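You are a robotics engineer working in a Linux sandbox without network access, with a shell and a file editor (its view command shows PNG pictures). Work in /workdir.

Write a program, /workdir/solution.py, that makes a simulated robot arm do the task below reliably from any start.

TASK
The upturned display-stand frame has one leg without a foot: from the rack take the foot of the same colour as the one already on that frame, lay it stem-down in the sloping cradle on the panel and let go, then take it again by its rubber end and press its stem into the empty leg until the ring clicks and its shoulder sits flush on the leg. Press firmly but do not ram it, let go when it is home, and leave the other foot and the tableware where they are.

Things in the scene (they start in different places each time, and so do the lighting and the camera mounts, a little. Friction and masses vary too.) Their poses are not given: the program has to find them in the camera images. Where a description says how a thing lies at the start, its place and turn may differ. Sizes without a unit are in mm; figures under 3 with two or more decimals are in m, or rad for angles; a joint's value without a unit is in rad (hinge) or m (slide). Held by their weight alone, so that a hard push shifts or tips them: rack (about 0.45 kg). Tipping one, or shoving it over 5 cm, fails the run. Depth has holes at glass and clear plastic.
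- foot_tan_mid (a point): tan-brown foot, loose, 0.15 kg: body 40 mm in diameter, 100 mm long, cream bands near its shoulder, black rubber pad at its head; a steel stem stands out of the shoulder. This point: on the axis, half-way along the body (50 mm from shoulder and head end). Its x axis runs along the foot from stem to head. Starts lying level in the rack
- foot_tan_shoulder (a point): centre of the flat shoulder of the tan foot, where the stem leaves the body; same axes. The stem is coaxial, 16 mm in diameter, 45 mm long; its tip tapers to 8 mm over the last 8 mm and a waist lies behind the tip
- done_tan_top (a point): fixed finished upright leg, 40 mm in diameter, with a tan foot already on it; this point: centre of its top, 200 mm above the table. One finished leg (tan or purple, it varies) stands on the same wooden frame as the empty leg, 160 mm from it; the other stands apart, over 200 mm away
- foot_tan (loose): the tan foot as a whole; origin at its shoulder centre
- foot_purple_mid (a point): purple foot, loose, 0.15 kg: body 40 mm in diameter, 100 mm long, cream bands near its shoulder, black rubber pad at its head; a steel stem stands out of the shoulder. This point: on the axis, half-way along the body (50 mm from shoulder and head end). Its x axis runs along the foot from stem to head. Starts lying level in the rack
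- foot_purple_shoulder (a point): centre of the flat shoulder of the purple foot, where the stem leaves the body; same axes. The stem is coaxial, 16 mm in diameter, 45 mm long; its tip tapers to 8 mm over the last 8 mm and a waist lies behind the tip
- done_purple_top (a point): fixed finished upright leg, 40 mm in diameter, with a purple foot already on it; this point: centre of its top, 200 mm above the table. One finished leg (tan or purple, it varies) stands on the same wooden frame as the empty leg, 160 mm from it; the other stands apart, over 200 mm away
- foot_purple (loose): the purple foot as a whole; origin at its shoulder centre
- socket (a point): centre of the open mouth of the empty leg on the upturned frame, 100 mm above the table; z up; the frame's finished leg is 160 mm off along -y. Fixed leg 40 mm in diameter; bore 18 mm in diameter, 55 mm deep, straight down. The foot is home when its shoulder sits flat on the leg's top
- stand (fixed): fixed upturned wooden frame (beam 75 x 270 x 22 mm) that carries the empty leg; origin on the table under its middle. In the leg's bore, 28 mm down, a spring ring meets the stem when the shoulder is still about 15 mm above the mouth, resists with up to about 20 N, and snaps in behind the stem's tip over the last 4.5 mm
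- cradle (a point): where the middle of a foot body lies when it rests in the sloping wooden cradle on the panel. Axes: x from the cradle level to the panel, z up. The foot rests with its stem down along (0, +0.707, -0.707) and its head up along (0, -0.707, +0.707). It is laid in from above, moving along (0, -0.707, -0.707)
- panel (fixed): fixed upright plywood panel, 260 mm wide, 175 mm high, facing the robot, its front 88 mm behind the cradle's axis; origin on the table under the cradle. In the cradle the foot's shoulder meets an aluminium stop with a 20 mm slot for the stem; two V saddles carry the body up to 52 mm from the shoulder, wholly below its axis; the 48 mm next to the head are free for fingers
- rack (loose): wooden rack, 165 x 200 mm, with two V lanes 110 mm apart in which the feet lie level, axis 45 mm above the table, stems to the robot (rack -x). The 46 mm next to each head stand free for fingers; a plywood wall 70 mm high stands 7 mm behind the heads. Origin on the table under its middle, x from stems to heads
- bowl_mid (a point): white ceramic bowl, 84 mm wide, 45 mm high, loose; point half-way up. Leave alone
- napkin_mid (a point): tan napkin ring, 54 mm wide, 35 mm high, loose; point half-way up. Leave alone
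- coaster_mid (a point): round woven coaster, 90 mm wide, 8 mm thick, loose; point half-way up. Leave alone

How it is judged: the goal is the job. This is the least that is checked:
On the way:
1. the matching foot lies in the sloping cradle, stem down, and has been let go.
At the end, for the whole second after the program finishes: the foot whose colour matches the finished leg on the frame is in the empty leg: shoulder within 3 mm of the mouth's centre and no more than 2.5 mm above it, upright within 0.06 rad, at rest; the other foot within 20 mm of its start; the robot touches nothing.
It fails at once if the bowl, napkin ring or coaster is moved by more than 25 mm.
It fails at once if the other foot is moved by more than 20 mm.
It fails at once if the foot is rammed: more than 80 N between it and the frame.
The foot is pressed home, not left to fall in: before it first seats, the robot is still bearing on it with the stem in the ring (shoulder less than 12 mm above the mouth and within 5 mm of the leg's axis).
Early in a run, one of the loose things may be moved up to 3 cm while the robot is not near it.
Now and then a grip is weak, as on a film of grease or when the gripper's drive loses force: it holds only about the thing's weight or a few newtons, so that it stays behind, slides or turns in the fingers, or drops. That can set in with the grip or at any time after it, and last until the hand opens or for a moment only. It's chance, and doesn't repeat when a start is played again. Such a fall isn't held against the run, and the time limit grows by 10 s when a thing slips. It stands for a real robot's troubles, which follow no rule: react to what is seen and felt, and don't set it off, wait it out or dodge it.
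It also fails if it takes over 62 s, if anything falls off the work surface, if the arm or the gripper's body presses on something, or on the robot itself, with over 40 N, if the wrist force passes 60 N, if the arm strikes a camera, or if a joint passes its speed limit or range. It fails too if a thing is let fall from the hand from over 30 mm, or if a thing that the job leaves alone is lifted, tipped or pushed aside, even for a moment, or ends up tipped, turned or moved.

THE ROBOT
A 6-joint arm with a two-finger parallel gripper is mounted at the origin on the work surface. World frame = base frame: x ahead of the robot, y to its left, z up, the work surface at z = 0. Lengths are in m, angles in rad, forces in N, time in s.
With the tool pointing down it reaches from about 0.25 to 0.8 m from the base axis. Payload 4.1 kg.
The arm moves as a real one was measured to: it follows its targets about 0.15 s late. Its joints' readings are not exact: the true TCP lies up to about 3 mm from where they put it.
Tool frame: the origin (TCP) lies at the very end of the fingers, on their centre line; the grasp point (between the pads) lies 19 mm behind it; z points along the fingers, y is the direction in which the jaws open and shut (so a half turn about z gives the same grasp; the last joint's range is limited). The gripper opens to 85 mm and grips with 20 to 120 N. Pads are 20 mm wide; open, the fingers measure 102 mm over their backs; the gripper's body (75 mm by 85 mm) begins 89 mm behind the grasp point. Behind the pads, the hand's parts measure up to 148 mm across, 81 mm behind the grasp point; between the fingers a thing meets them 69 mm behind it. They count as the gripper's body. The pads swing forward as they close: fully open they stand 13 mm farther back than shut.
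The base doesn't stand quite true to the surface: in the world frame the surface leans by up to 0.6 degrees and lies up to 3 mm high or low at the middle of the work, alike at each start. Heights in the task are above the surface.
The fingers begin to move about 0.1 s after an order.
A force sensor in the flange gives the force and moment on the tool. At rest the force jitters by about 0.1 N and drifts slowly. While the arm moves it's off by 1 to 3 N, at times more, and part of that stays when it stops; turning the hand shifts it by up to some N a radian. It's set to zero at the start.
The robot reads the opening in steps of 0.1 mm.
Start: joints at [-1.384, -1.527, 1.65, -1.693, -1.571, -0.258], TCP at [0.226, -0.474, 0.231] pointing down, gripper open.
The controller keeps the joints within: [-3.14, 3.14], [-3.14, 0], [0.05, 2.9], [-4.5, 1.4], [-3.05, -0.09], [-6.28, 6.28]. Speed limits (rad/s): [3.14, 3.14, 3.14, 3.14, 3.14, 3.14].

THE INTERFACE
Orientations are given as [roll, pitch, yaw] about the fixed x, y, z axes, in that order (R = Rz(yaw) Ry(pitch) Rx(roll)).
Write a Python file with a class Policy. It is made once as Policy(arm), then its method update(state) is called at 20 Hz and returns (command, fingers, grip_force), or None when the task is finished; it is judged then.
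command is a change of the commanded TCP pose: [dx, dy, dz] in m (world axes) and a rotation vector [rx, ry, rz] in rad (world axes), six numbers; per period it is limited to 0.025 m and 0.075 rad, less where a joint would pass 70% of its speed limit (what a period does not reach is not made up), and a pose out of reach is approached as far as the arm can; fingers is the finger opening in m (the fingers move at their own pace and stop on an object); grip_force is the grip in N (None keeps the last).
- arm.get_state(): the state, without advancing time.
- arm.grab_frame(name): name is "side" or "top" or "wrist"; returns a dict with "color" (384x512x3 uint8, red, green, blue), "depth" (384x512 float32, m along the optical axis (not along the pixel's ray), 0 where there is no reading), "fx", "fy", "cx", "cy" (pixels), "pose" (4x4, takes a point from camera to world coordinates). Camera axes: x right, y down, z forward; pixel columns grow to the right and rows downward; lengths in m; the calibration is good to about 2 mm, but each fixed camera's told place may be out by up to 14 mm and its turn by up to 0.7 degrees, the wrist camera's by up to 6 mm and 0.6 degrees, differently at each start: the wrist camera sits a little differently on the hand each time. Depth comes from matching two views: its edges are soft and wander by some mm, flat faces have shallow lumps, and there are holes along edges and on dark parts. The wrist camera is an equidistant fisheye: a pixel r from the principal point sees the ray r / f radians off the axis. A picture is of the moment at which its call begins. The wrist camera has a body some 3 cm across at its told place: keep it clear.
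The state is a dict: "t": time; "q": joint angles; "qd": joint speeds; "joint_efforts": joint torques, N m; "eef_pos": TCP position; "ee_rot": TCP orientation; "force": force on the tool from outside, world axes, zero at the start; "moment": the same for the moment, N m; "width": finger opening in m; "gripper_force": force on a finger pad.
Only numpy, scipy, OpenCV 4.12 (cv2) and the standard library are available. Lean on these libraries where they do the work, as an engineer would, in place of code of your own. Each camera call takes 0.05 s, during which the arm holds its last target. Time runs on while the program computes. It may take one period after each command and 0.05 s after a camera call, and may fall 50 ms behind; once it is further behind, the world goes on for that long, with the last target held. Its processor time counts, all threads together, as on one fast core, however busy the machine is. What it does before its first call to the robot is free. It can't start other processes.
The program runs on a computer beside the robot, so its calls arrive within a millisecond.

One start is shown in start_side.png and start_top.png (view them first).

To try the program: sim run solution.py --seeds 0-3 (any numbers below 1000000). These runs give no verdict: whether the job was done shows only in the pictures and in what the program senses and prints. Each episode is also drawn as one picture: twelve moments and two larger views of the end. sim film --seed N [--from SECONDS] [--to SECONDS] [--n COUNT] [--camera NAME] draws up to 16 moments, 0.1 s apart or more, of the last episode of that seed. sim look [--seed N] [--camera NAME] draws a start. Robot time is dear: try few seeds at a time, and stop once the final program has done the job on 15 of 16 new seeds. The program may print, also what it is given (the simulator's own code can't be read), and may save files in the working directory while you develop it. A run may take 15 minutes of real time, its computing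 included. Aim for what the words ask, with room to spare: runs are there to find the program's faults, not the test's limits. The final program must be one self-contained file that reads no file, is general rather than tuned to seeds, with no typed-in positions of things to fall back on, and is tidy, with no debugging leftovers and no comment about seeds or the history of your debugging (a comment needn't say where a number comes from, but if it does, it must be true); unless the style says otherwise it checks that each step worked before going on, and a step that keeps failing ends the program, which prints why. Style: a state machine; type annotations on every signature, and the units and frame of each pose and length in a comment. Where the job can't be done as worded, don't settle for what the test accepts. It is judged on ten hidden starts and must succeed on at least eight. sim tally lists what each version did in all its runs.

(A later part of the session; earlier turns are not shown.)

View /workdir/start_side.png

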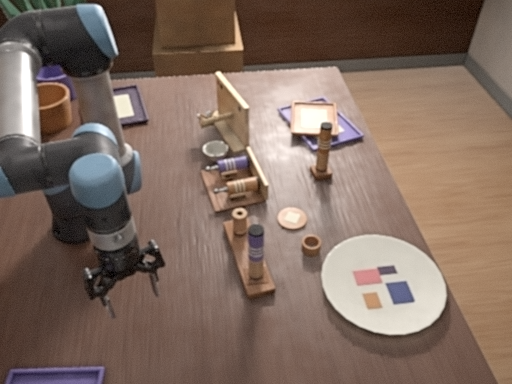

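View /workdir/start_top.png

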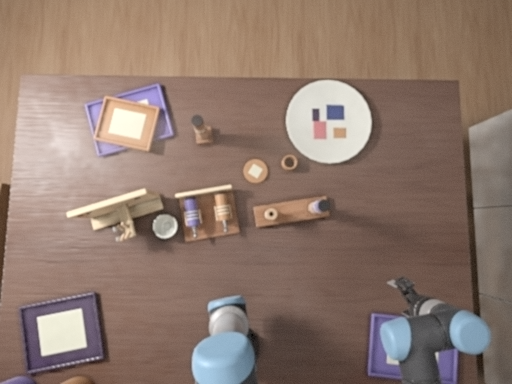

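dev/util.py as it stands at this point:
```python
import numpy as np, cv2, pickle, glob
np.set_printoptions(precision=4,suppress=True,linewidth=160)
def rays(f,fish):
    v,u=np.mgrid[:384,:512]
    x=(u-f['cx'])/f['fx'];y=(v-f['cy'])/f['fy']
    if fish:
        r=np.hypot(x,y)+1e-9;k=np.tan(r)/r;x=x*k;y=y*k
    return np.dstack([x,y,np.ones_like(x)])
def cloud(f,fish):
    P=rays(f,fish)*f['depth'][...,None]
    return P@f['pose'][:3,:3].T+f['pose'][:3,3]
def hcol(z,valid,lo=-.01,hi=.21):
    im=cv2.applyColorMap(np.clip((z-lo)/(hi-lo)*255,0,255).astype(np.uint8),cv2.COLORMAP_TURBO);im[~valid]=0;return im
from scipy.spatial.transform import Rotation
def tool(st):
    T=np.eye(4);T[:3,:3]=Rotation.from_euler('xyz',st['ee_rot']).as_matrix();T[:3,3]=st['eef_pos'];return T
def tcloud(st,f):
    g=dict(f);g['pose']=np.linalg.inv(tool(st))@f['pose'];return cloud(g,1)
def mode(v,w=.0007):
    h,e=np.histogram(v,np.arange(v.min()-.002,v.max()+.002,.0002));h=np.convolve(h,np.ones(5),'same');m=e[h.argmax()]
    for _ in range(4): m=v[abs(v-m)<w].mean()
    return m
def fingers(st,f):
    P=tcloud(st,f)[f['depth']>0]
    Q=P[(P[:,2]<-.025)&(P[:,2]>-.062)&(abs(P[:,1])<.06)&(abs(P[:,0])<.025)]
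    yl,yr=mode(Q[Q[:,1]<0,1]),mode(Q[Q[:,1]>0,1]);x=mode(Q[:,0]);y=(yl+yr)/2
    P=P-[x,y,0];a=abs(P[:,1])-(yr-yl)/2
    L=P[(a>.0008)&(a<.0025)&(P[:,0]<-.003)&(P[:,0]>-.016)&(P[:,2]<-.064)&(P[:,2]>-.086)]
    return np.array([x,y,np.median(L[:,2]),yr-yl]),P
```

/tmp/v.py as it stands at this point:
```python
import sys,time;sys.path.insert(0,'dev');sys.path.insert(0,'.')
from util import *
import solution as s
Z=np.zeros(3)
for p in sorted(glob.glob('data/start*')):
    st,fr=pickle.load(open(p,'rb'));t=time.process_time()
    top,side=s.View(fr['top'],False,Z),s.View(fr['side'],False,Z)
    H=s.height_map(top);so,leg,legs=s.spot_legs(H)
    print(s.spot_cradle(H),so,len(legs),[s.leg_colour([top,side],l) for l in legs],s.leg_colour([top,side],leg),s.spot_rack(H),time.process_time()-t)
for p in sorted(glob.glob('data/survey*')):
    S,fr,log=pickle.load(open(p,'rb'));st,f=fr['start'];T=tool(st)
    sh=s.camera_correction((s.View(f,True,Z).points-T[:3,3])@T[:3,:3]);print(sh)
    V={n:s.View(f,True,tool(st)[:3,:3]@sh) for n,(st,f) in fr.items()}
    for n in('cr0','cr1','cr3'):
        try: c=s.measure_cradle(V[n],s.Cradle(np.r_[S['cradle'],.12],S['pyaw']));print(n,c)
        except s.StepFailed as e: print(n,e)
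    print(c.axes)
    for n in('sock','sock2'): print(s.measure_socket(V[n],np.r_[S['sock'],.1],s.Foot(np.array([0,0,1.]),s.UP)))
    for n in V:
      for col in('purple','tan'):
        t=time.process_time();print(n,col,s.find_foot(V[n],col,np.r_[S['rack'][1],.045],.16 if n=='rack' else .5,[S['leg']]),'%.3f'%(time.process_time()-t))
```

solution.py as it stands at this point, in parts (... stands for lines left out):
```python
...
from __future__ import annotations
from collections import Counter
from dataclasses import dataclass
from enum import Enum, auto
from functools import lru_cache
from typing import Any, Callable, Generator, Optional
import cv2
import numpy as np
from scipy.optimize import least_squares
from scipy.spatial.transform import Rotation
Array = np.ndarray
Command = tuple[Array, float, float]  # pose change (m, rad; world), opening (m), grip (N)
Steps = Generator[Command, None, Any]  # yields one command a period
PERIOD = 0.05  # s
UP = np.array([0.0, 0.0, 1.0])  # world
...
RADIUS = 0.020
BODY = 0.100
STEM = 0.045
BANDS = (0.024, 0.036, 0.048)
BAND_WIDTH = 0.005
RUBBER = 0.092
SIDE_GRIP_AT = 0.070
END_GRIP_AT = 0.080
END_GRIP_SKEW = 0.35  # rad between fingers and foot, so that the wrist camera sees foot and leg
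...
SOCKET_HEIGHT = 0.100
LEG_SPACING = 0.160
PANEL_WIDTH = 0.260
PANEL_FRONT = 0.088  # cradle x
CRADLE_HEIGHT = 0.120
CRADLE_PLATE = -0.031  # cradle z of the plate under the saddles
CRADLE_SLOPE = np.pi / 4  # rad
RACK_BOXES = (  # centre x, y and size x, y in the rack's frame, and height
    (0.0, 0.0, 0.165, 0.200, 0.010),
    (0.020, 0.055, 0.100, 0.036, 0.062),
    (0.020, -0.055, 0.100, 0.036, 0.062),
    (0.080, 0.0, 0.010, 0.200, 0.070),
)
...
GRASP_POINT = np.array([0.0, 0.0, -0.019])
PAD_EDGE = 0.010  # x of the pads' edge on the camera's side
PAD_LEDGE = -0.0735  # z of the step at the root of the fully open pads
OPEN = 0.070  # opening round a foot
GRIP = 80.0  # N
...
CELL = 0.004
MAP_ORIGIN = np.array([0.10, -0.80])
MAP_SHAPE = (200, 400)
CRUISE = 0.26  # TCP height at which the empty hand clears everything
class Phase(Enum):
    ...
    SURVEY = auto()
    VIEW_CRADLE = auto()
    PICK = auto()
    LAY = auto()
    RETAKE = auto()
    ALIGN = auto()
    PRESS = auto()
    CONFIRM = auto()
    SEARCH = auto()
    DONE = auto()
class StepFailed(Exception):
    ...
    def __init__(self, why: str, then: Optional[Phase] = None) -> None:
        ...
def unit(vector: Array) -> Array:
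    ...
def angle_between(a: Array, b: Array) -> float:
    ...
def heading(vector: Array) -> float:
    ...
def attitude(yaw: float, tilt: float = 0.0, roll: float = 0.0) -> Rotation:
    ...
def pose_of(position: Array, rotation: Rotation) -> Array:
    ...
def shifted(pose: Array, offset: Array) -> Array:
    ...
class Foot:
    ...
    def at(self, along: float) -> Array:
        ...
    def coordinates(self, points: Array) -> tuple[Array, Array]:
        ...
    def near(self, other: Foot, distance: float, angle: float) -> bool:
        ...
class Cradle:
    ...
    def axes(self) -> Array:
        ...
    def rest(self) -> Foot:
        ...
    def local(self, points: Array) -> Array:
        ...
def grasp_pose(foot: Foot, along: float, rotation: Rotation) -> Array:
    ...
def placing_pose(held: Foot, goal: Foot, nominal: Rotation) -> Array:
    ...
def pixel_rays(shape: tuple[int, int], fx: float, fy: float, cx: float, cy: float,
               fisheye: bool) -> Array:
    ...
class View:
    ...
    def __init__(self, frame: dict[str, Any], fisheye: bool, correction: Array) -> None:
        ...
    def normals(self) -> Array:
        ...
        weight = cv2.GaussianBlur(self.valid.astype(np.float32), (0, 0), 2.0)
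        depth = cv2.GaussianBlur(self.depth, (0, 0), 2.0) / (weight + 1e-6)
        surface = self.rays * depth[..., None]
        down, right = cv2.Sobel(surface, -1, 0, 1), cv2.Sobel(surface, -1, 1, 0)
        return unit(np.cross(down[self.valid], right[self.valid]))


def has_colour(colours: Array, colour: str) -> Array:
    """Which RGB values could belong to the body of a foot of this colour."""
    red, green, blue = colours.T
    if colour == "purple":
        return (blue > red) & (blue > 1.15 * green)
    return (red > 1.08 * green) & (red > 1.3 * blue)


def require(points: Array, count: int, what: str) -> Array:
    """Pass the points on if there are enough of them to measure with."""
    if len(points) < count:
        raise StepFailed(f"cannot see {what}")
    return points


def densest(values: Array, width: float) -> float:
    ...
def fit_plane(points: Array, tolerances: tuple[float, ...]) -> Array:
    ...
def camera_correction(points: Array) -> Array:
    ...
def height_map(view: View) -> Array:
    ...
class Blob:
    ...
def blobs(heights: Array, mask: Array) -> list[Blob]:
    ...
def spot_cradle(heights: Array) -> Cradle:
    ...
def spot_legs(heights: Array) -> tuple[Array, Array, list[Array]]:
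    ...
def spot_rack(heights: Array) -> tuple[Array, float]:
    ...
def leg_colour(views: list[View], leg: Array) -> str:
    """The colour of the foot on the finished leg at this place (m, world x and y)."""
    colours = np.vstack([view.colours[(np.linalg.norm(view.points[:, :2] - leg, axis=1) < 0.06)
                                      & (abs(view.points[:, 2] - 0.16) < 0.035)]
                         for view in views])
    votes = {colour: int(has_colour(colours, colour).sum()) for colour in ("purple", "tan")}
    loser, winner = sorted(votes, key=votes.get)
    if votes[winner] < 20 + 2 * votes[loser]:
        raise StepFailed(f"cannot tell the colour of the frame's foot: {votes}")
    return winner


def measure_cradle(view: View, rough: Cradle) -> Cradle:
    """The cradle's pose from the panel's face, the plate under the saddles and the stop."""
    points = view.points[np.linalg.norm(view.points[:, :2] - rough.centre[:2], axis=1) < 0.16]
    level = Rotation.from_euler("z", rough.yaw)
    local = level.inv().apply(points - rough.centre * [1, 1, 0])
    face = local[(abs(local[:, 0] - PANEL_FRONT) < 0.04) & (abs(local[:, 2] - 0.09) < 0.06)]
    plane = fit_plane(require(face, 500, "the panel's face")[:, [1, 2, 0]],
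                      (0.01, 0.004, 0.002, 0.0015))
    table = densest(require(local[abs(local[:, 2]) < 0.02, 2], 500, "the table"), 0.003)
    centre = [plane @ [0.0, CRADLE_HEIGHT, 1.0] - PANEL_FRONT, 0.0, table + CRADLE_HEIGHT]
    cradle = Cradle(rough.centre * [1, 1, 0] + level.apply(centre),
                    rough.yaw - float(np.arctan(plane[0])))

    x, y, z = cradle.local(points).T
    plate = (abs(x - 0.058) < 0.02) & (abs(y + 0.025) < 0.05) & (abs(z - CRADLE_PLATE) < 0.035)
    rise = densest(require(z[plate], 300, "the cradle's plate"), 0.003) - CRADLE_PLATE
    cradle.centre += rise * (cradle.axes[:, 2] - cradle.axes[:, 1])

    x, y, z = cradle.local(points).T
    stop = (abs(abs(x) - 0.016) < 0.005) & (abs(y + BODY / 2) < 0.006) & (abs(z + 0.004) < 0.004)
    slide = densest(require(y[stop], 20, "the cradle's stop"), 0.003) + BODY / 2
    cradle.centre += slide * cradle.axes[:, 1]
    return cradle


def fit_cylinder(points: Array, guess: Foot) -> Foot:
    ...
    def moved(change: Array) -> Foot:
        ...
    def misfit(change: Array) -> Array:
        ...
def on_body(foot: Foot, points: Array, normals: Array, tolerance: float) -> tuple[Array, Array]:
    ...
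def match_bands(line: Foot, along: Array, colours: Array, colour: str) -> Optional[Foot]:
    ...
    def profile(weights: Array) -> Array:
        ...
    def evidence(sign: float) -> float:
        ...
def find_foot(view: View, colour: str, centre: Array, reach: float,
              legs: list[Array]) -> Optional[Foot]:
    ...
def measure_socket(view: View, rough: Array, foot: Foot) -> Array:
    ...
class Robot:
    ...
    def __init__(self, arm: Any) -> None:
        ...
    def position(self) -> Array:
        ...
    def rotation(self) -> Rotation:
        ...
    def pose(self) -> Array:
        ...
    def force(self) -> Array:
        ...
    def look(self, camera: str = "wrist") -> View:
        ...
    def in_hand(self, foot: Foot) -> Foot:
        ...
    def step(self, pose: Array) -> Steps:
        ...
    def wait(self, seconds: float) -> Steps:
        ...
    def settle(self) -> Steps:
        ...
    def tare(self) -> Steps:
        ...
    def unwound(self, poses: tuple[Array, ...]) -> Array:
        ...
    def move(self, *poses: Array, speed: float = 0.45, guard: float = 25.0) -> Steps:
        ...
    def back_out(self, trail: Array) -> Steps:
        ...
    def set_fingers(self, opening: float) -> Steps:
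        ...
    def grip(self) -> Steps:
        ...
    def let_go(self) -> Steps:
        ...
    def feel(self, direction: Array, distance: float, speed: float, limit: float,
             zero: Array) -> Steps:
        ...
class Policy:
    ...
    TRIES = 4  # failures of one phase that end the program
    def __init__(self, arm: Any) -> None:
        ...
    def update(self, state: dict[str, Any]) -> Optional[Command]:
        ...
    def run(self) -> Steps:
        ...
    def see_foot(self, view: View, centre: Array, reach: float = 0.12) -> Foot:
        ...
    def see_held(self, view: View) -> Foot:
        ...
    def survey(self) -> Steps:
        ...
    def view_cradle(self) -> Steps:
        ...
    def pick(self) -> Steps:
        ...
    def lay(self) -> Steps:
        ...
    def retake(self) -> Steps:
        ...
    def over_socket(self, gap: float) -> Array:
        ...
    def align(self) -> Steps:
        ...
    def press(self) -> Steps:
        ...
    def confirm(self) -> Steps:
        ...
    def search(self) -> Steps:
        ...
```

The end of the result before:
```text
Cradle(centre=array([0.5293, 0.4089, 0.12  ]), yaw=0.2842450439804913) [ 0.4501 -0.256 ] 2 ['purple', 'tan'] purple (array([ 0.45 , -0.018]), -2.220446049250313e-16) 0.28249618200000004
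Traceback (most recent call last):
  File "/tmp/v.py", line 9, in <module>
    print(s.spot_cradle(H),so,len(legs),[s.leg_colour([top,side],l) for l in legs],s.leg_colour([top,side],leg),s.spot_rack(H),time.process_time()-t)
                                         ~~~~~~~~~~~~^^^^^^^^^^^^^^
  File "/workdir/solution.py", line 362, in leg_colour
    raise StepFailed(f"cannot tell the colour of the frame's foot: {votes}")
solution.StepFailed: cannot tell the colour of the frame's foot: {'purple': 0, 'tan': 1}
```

```bash
cd /workdir; python3 - <<'E'
import re
t=open('/tmp/v.py').read()
t=t.replace("[s.leg_colour([top,side],l) for l in legs]","[(l,[[int(s.has_colour(v.colours[(np.linalg.norm(v.points[:,:2]-l,axis=1)<.06)&(abs(v.points[:,2]-.16)<.035)],c).sum()) for c in('purple','tan')] for v in(top,side)]) for l in legs]")
open('/tmp/v.py','w').write(t)
E
python3 /tmp/v.py
```

```text
Cradle(centre=array([0.5293, 0.4089, 0.12  ]), yaw=0.2842450439804913) [ 0.4501 -0.256 ] 2 [(array([ 0.4941, -0.41  ]), [[24, 2], [187, 2]]), (array([ 0.7626, -0.0224]), [[0, 61], [0, 197]])] purple (array([ 0.45 , -0.018]), -2.220446049250313e-16) 0.2817003840000001
Cradle(centre=array([0.5461, 0.233 , 0.12  ]), yaw=0.3709118650384469) [ 0.4867 -0.2489] 3 [(array([ 0.1838, -0.7099]), [[0, 1], [0, 0]]), (array([ 0.4467, -0.4006]), [[15, 0], [121, 30]]), (array([0.768 , 0.0132]), [[0, 48], [0, 226]])] purple (array([0.482, 0.034]), -2.220446049250313e-16) 0.21841199499999986
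Cradle(centre=array([0.5414, 0.2285, 0.12  ]), yaw=0.15183221704886848) [ 0.4863 -0.3379] 2 [(array([ 0.4398, -0.4901]), [[34, 1], [159, 5]]), (array([ 0.7583, -0.0557]), [[0, 54], [0, 246]])] purple (array([ 0.462, -0.086]), -0.20000000000000018) 0.163057907
Cradle(centre=array([0.503 , 0.2631, 0.12  ]), yaw=0.21665267006568883) [ 0.4655 -0.3361] 2 [(array([ 0.4737, -0.4906]), [[0, 92], [0, 359]]), (array([0.7127, 0.0495]), [[3, 0], [122, 0]])] tan (array([ 0.498, -0.058]), 0.19999999999999973) 0.15521018899999994
Cradle(centre=array([0.5258, 0.3332, 0.12  ]), yaw=0.336221649272799) [ 0.5196 -0.2781] 2 [(array([ 0.5011, -0.4373]), [[0, 81], [0, 287]]), (array([0.7282, 0.1014]), [[14, 0], [95, 4]])] tan (array([ 0.474, -0.018]), 0.09999999999999976) 0.1670306650000002
Cradle(centre=array([0.4493, 0.2053, 0.12  ]), yaw=0.17828501354267787) [ 0.5374 -0.3323] 2 [(array([ 0.4955, -0.4843]), [[0, 131], [0, 356]]), (array([0.6477, 0.0266]), [[0, 0], [0, 1]])] tan (array([ 0.462, -0.058]), -0.1000000000000002) 0.17966615399999997
Traceback (most recent call last):
  File "/tmp/v.py", line 9, in <module>
    print(s.spot_cradle(H),so,len(legs),[(l,[[int(s.has_colour(v.colours[(np.linalg.norm(v.points[:,:2]-l,axis=1)<.06)&(abs(v.points[:,2]-.16)<.035)],c).sum()) for c in('purple','tan')] for v in(top,side)]) for l in legs],s.leg_colour([top,side],leg),s.spot_rack(H),time.process_time()-t)
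                                                                                                                                                                                                                              ~~~~~~~~~~~~^^^^^^^^^^^^^^^^
  File "/workdir/solution.py", line 362, in leg_colour
    raise StepFailed(f"cannot tell the colour of the frame's foot: {votes}")
solution.StepFailed: cannot tell the colour of the frame's foot: {'purple': 127, 'tan': 85}
```

```bash
cd /workdir; cat > /tmp/w.py <<'E'
import sys,time;sys.path.insert(0,'dev');sys.path.insert(0,'.')
from util import *
import solution as s
Z=np.zeros(3);ims=[]
for p in sorted(glob.glob('data/start*')):
    st,fr=pickle.load(open(p,'rb'))
    top,side=s.View(fr['top'],False,Z),s.View(fr['side'],False,Z)
    H=s.height_map(top);so,leg,legs=s.spot_legs(H)
    for l in legs:
      for v in(top,side):
        m=(np.linalg.norm(v.points[:,:2]-l,axis=1)<.06)&(v.points[:,2]>.1)&(v.points[:,2]<.23);c=v.colours[m]
        if len(c): print(l,len(c),np.percentile((c[:,2]-c[:,1])/c.sum(1),[10,30,50,70,90]),'top %.3f'%np.percentile(v.points[m,2],95),end=' | ')
      print()
    ims.append(fr['side']['color'][100:330,180:380,::-1])
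cv2.imwrite('/tmp/a.png',cv2.resize(np.vstack([np.hstack(ims[:4]),np.hstack(ims[4:])]),None,fx=2,fy=2))
E
python3 /tmp/w.py
```

View /tmp/a.png

```text
[ 0.4941 -0.41  ] 193 [-0.0152 -0.0051  0.0066  0.0286  0.0582] top 0.198 | [ 0.4941 -0.41  ] 553 [-0.0111  0.0063  0.0233  0.0909  0.1489] top 0.192 | 
[ 0.7626 -0.0224] 179 [-0.0678 -0.0568 -0.0339 -0.0195 -0.0121] top 0.201 | [ 0.7626 -0.0224] 335 [-0.1141 -0.0836 -0.069  -0.0558 -0.0182] top 0.189 | 
[ 0.1838 -0.7099] 4 [-0.0326 -0.0317 -0.0017  0.0286  0.0317] top 0.228 | 
[ 0.4467 -0.4006] 221 [-0.0165  0.      0.017   0.0391  0.0714] top 0.216 | [ 0.4467 -0.4006] 539 [-0.0203 -0.0048  0.015   0.0706  0.1208] top 0.201 | 
[0.768  0.0132] 189 [-0.0691 -0.055  -0.0383 -0.0219 -0.0088] top 0.216 | [0.768  0.0132] 367 [-0.1181 -0.1028 -0.083  -0.0707 -0.0222] top 0.201 | 
[ 0.4398 -0.4901] 224 [-0.0138 -0.002   0.0189  0.0474  0.0739] top 0.208 | [ 0.4398 -0.4901] 626 [-0.0115  0.      0.0234  0.0825  0.1372] top 0.199 | 
[ 0.7583 -0.0557] 176 [-0.0627 -0.0491 -0.0371 -0.0215 -0.0088] top 0.206 | [ 0.7583 -0.0557] 399 [-0.1115 -0.0883 -0.0734 -0.0627 -0.0184] top 0.197 | 
[ 0.4737 -0.4906] 222 [-0.0687 -0.0605 -0.0546 -0.0459 -0.0105] top 0.215 | [ 0.4737 -0.4906] 657 [-0.1346 -0.1066 -0.0802 -0.0556 -0.0112] top 0.196 | 
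[0.7127 0.0495] 169 [-0.0251 -0.0124 -0.0028  0.0118  0.0331] top 0.211 | [0.7127 0.0495] 297 [0.     0.0121 0.0455 0.0995 0.1261] top 0.189 | 
[ 0.5011 -0.4373] 202 [-0.0668 -0.0564 -0.0462 -0.0217 -0.0063] top 0.199 | [ 0.5011 -0.4373] 604 [-0.1345 -0.1111 -0.0817 -0.0641 -0.011 ] top 0.209 | 
[0.7282 0.1014] 186 [-0.0193 -0.0087  0.      0.0129  0.0404] top 0.198 | [0.7282 0.1014] 364 [-0.0292  0.0037  0.0248  0.0898  0.1222] top 0.211 | 
[ 0.4955 -0.4843] 229 [-0.0621 -0.0549 -0.048  -0.0302 -0.0142] top 0.193 | [ 0.4955 -0.4843] 622 [-0.1065 -0.0914 -0.0741 -0.048  -0.0144] top 0.198 | 
[0.6477 0.0266] 130 [-0.0231 -0.0125 -0.0042  0.0041  0.0149] top 0.191 | [0.6477 0.0266] 330 [-0.0166 -0.0074  0.0049  0.0333  0.0617] top 0.199 | 
[ 0.4773 -0.4123] 201 [-0.0197 -0.0099  0.0019  0.0198  0.0462] top 0.208 | [ 0.4773 -0.4123] 633 [-0.0393 -0.0109  0.      0.0508  0.1282] top 0.203 | 
[0.771  0.0371] 169 [-0.0536 -0.0468 -0.0318 -0.0227 -0.0124] top 0.204 | [0.771  0.0371] 318 [-0.1236 -0.105  -0.0839 -0.0714 -0.0256] top 0.200 | 
[ 0.4991 -0.3558] 204 [-0.0532 -0.048  -0.0394 -0.0194 -0.0048] top 0.206 | [ 0.4991 -0.3558] 573 [-0.1194 -0.1048 -0.0846 -0.0695 -0.0115] top 0.207 | 
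[0.6744 0.0171] 155 [-0.0171 -0.0043  0.0043  0.0186  0.042 ] top 0.206 | [0.6744 0.0171] 343 [-0.0161 -0.0075  0.0059  0.0266  0.0487] top 0.205 |
```

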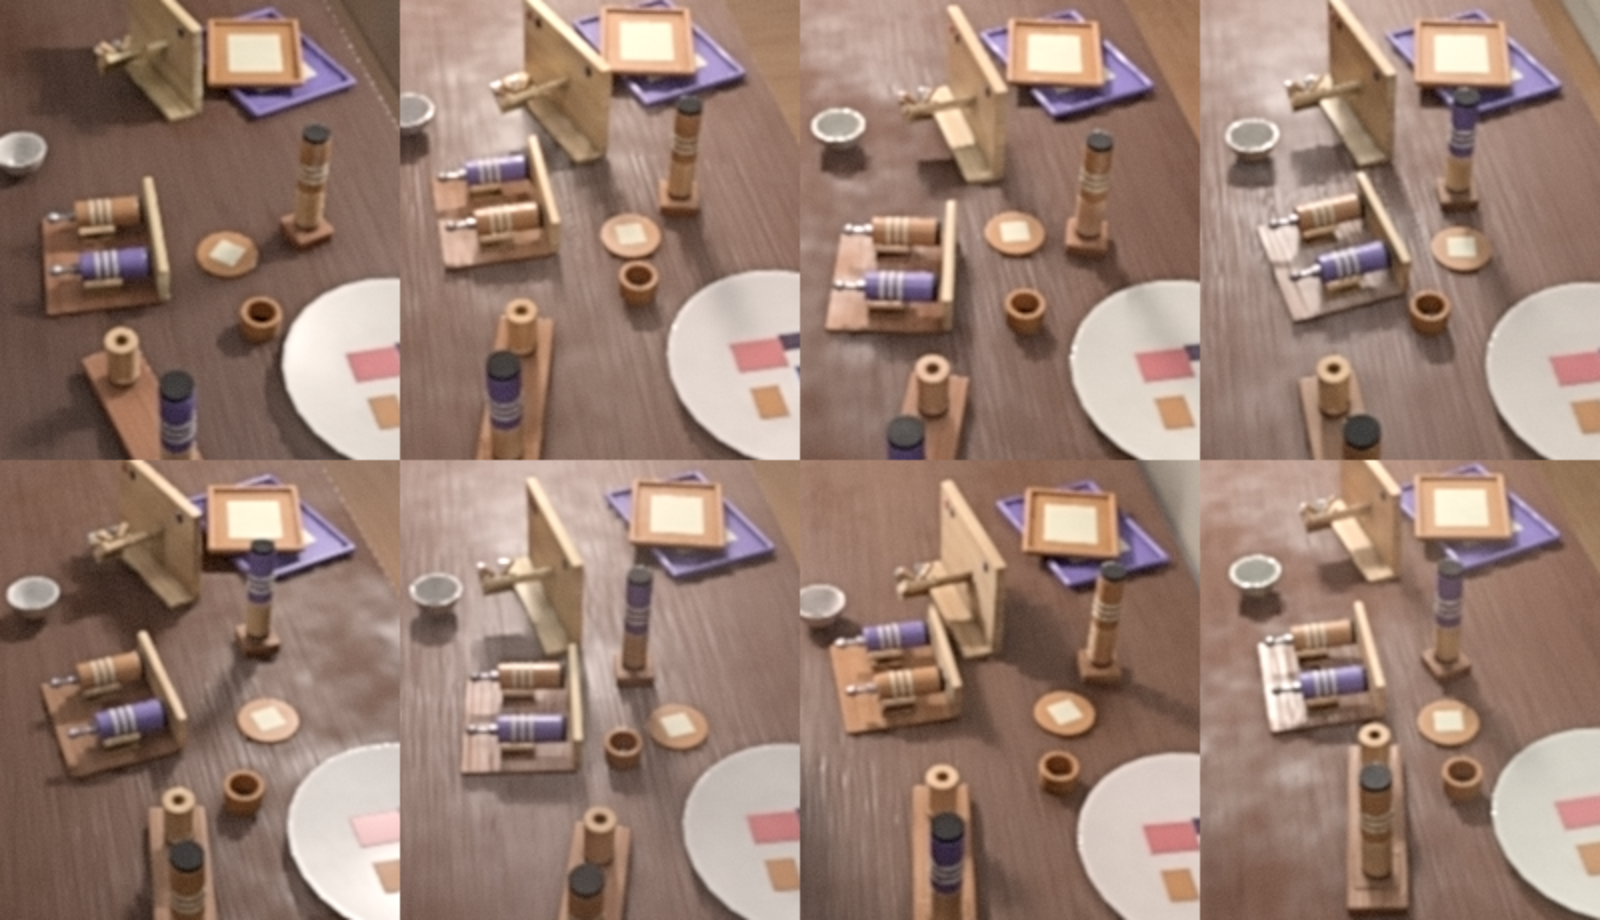

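```bash
cd /workdir; python3 - <<'E'
t=open('solution.py').read()
a=t.index('def has_colour');b=t.index('def require')
t=t[:a]+'''def blueness(colours: Array) -> Array:
    """Blue less green as a share of each RGB value's sum: above 0 for purple, below for tan."""
    return (colours[:, 2] - colours[:, 1]) / (colours.sum(axis=1) + 1.0)


def has_colour(colours: Array, colour: str) -> Array:
    """Which RGB values could belong to the body of a foot of this colour."""
    if colour == "purple":
        return blueness(colours) > 0.02
    return (blueness(colours) < -0.03) & (colours[:, 0] > 1.06 * colours[:, 1])


'''+t[b:]
a=t.index('    votes = {');b=t.index('def measure_cradle')
t=t[:a]+'''    tint = np.median(blueness(require(colours, 100, "the frame's finished foot")))
    return "purple" if tint > -0.03 else "tan"


'''+t[b:]
t=t.replace("(abs(view.points[:, 2] - 0.16) < 0.035)]","(abs(view.points[:, 2] - 0.155) < 0.04)]")
open('solution.py','w').write(t)
E
python3 /tmp/v.py | cut -c1-330
```

```text
Cradle(centre=array([0.5293, 0.4089, 0.12  ]), yaw=0.2842450439804913) [ 0.4501 -0.256 ] 2 [(array([ 0.4941, -0.41  ]), [[58, 0], [240, 0]]), (array([ 0.7626, -0.0224]), [[0, 68], [0, 195]])] purple (array([ 0.45 , -0.018]), -2.220446049250313e-16) 0.2270155490000001
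Cradle(centre=array([0.5461, 0.233 , 0.12  ]), yaw=0.3709118650384469) [ 0.4867 -0.2489] 3 [(array([ 0.1838, -0.7099]), [[0, 1], [0, 0]]), (array([ 0.4467, -0.4006]), [[46, 0], [182, 15]]), (array([0.768 , 0.0132]), [[0, 51], [0, 226]])] purple (array([0.482, 0.034]), -2.220446049250313e-16) 0.28558185599999986
Cradle(centre=array([0.5414, 0.2285, 0.12  ]), yaw=0.15183221704886848) [ 0.4863 -0.3379] 2 [(array([ 0.4398, -0.4901]), [[62, 0], [231, 0]]), (array([ 0.7583, -0.0557]), [[0, 62], [0, 244]])] purple (array([ 0.462, -0.086]), -0.20000000000000018) 0.16666885999999992
Cradle(centre=array([0.503 , 0.2631, 0.12  ]), yaw=0.21665267006568883) [ 0.4655 -0.3361] 2 [(array([ 0.4737, -0.4906]), [[0, 93], [0, 370]]), (array([0.7127, 0.0495]), [[21, 0], [156, 0]])] tan (array([ 0.498, -0.058]), 0.19999999999999973) 0.17276234300000004
Cradle(centre=array([0.5258, 0.3332, 0.12  ]), yaw=0.336221649272799) [ 0.5196 -0.2781] 2 [(array([ 0.5011, -0.4373]), [[0, 82], [0, 287]]), (array([0.7282, 0.1014]), [[38, 0], [132, 8]])] tan (array([ 0.474, -0.018]), 0.09999999999999976) 0.16965468600000033
Cradle(centre=array([0.4493, 0.2053, 0.12  ]), yaw=0.17828501354267787) [ 0.5374 -0.3323] 2 [(array([ 0.4955, -0.4843]), [[0, 130], [0, 354]]), (array([0.6477, 0.0266]), [[3, 0], [111, 0]])] tan (array([ 0.462, -0.058]), -0.1000000000000002) 0.18669878200000012
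Cradle(centre=array([0.492 , 0.2007, 0.12  ]), yaw=0.2232408249669669) [ 0.4914 -0.253 ] 2 [(array([ 0.4773, -0.4123]), [[31, 0], [183, 44]]), (array([0.771 , 0.0371]), [[0, 60], [0, 215]])] purple (array([0.442, 0.042]), 0.09999999999999976) 0.18171188299999974
Cradle(centre=array([0.5273, 0.3741, 0.12  ]), yaw=0.21613801310497108) [ 0.529  -0.1985] 2 [(array([ 0.4991, -0.3558]), [[0, 63], [0, 294]]), (array([0.6744, 0.0171]), [[17, 0], [100, 0]])] tan (array([0.478, 0.026]), -2.220446049250313e-16) 0.18775868799999973
[ 0.004  -0.0019  0.0026]
cr0 Cradle(centre=array([0.5243, 0.2177, 0.1233]), yaw=np.float64(0.1632859431758078))
cr1 Cradle(centre=array([0.5249, 0.2178, 0.1245]), yaw=np.float64(0.15572230942837983))
cr3 Cradle(centre=array([0.5234, 0.2183, 0.122 ]), yaw=np.float64(0.1716751223438208))
[[ 0.9853  0.1208 -0.1208]
 [ 0.1708 -0.6967  0.6967]
 [ 0.      0.7071  0.7071]]
[ 0.4799 -0.338   0.1035]
[ 0.4791 -0.3379  0.1036]
start purple None 0.184
start tan Foot(shoulder=array([ 0.434 , -0.4886,  0.1053]), axis=array([0.0014, 0.0144, 0.9999])) 0.089
sock purple Foot(shoulder=array([ 0.4086, -0.142 ,  0.0483]), axis=array([ 0.9895, -0.1446, -0.0011])) 0.237
sock tan None 0.945
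sock2 purple None 0.207
sock2 tan None 0.951
rack purple Foot(shoulder=array([ 0.4094, -0.1426,  0.0497]), axis=array([ 0.9866, -0.1628, -0.0069])) 0.258
rack tan Foot(shoulder=array([ 0.4272, -0.0343,  0.0482]), axis=array([ 0.9876, -0.1569, -0.0087])) 0.227
cr0 purple None 0.042
cr0 tan None 0.219
cr1 purple None 0.093
cr1 tan Foot(shoulder=array([ 0.4281, -0.0321,  0.0514]), axis=array([ 0.9815, -0.1913,  0.0106])) 0.086
cr2 purple Foot(shoulder=array([ 0.4098, -0.1407,  0.0517]), axis=array([ 0.981 , -0.1941,  0.002 ])) 0.080
cr2 tan Foot(shoulder=array([ 0.4275, -0.0332,  0.052 ]), axis=array([ 0.9857, -0.1662, -0.028 ])) 0.092
cr3 purple None 0.034
cr3 tan None 0.163
[0.0027 0.0039 0.0023]
cr0 Cradle(centre=array([0.5366, 0.3822, 0.1248]), yaw=np.float64(0.29907234223755347))
cr1 Cradle(centre=array([0.5369, 0.3833, 0.1254]), yaw=np.float64(0.2983699040850513))
cr3 Cradle(centre=array([0.5362, 0.3826, 0.1237]), yaw=np.float64(0.3014739457293101))
[[ 0.9549  0.21   -0.21  ]
 [ 0.2969 -0.6752  0.6752]
 [ 0.      0.7071  0.7071]]
[ 0.4587 -0.2734  0.1047]
[ 0.4585 -0.274   0.1044]
start purple None 0.058
start tan None 0.209
sock purple Foot(shoulder=array([ 0.4223, -0.0889,  0.0501]), axis=array([ 0.999 , -0.0439, -0.0106])) 0.243
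sock tan None 0.960
sock2 purple Foot(shoulder=array([ 0.4221, -0.0893,  0.0507]), axis=array([ 0.9995, -0.0299, -0.0114])) 0.349
sock2 tan None 1.007
rack purple Foot(shoulder=array([ 0.4249, -0.0897,  0.0499]), axis=array([ 0.9994, -0.0336, -0.0059])) 0.255
rack tan Foot(shoulder=array([0.4282, 0.0197, 0.0492]), axis=array([ 0.9994, -0.0336, -0.0035])) 0.228
cr0 purple None 0.031
cr0 tan None 0.141
cr1 purple None 0.031
cr1 tan None 0.164
cr2 purple Foot(shoulder=array([ 0.4272, -0.0854,  0.0519]), axis=array([ 0.9985, -0.0537, -0.012 ])) 0.067
cr2 tan Foot(shoulder=array([0.4313, 0.0225, 0.0532]), axis=array([ 0.999 , -0.0423, -0.012 ])) 0.076
cr3 purple None 0.031
cr3 tan None 0.146
```

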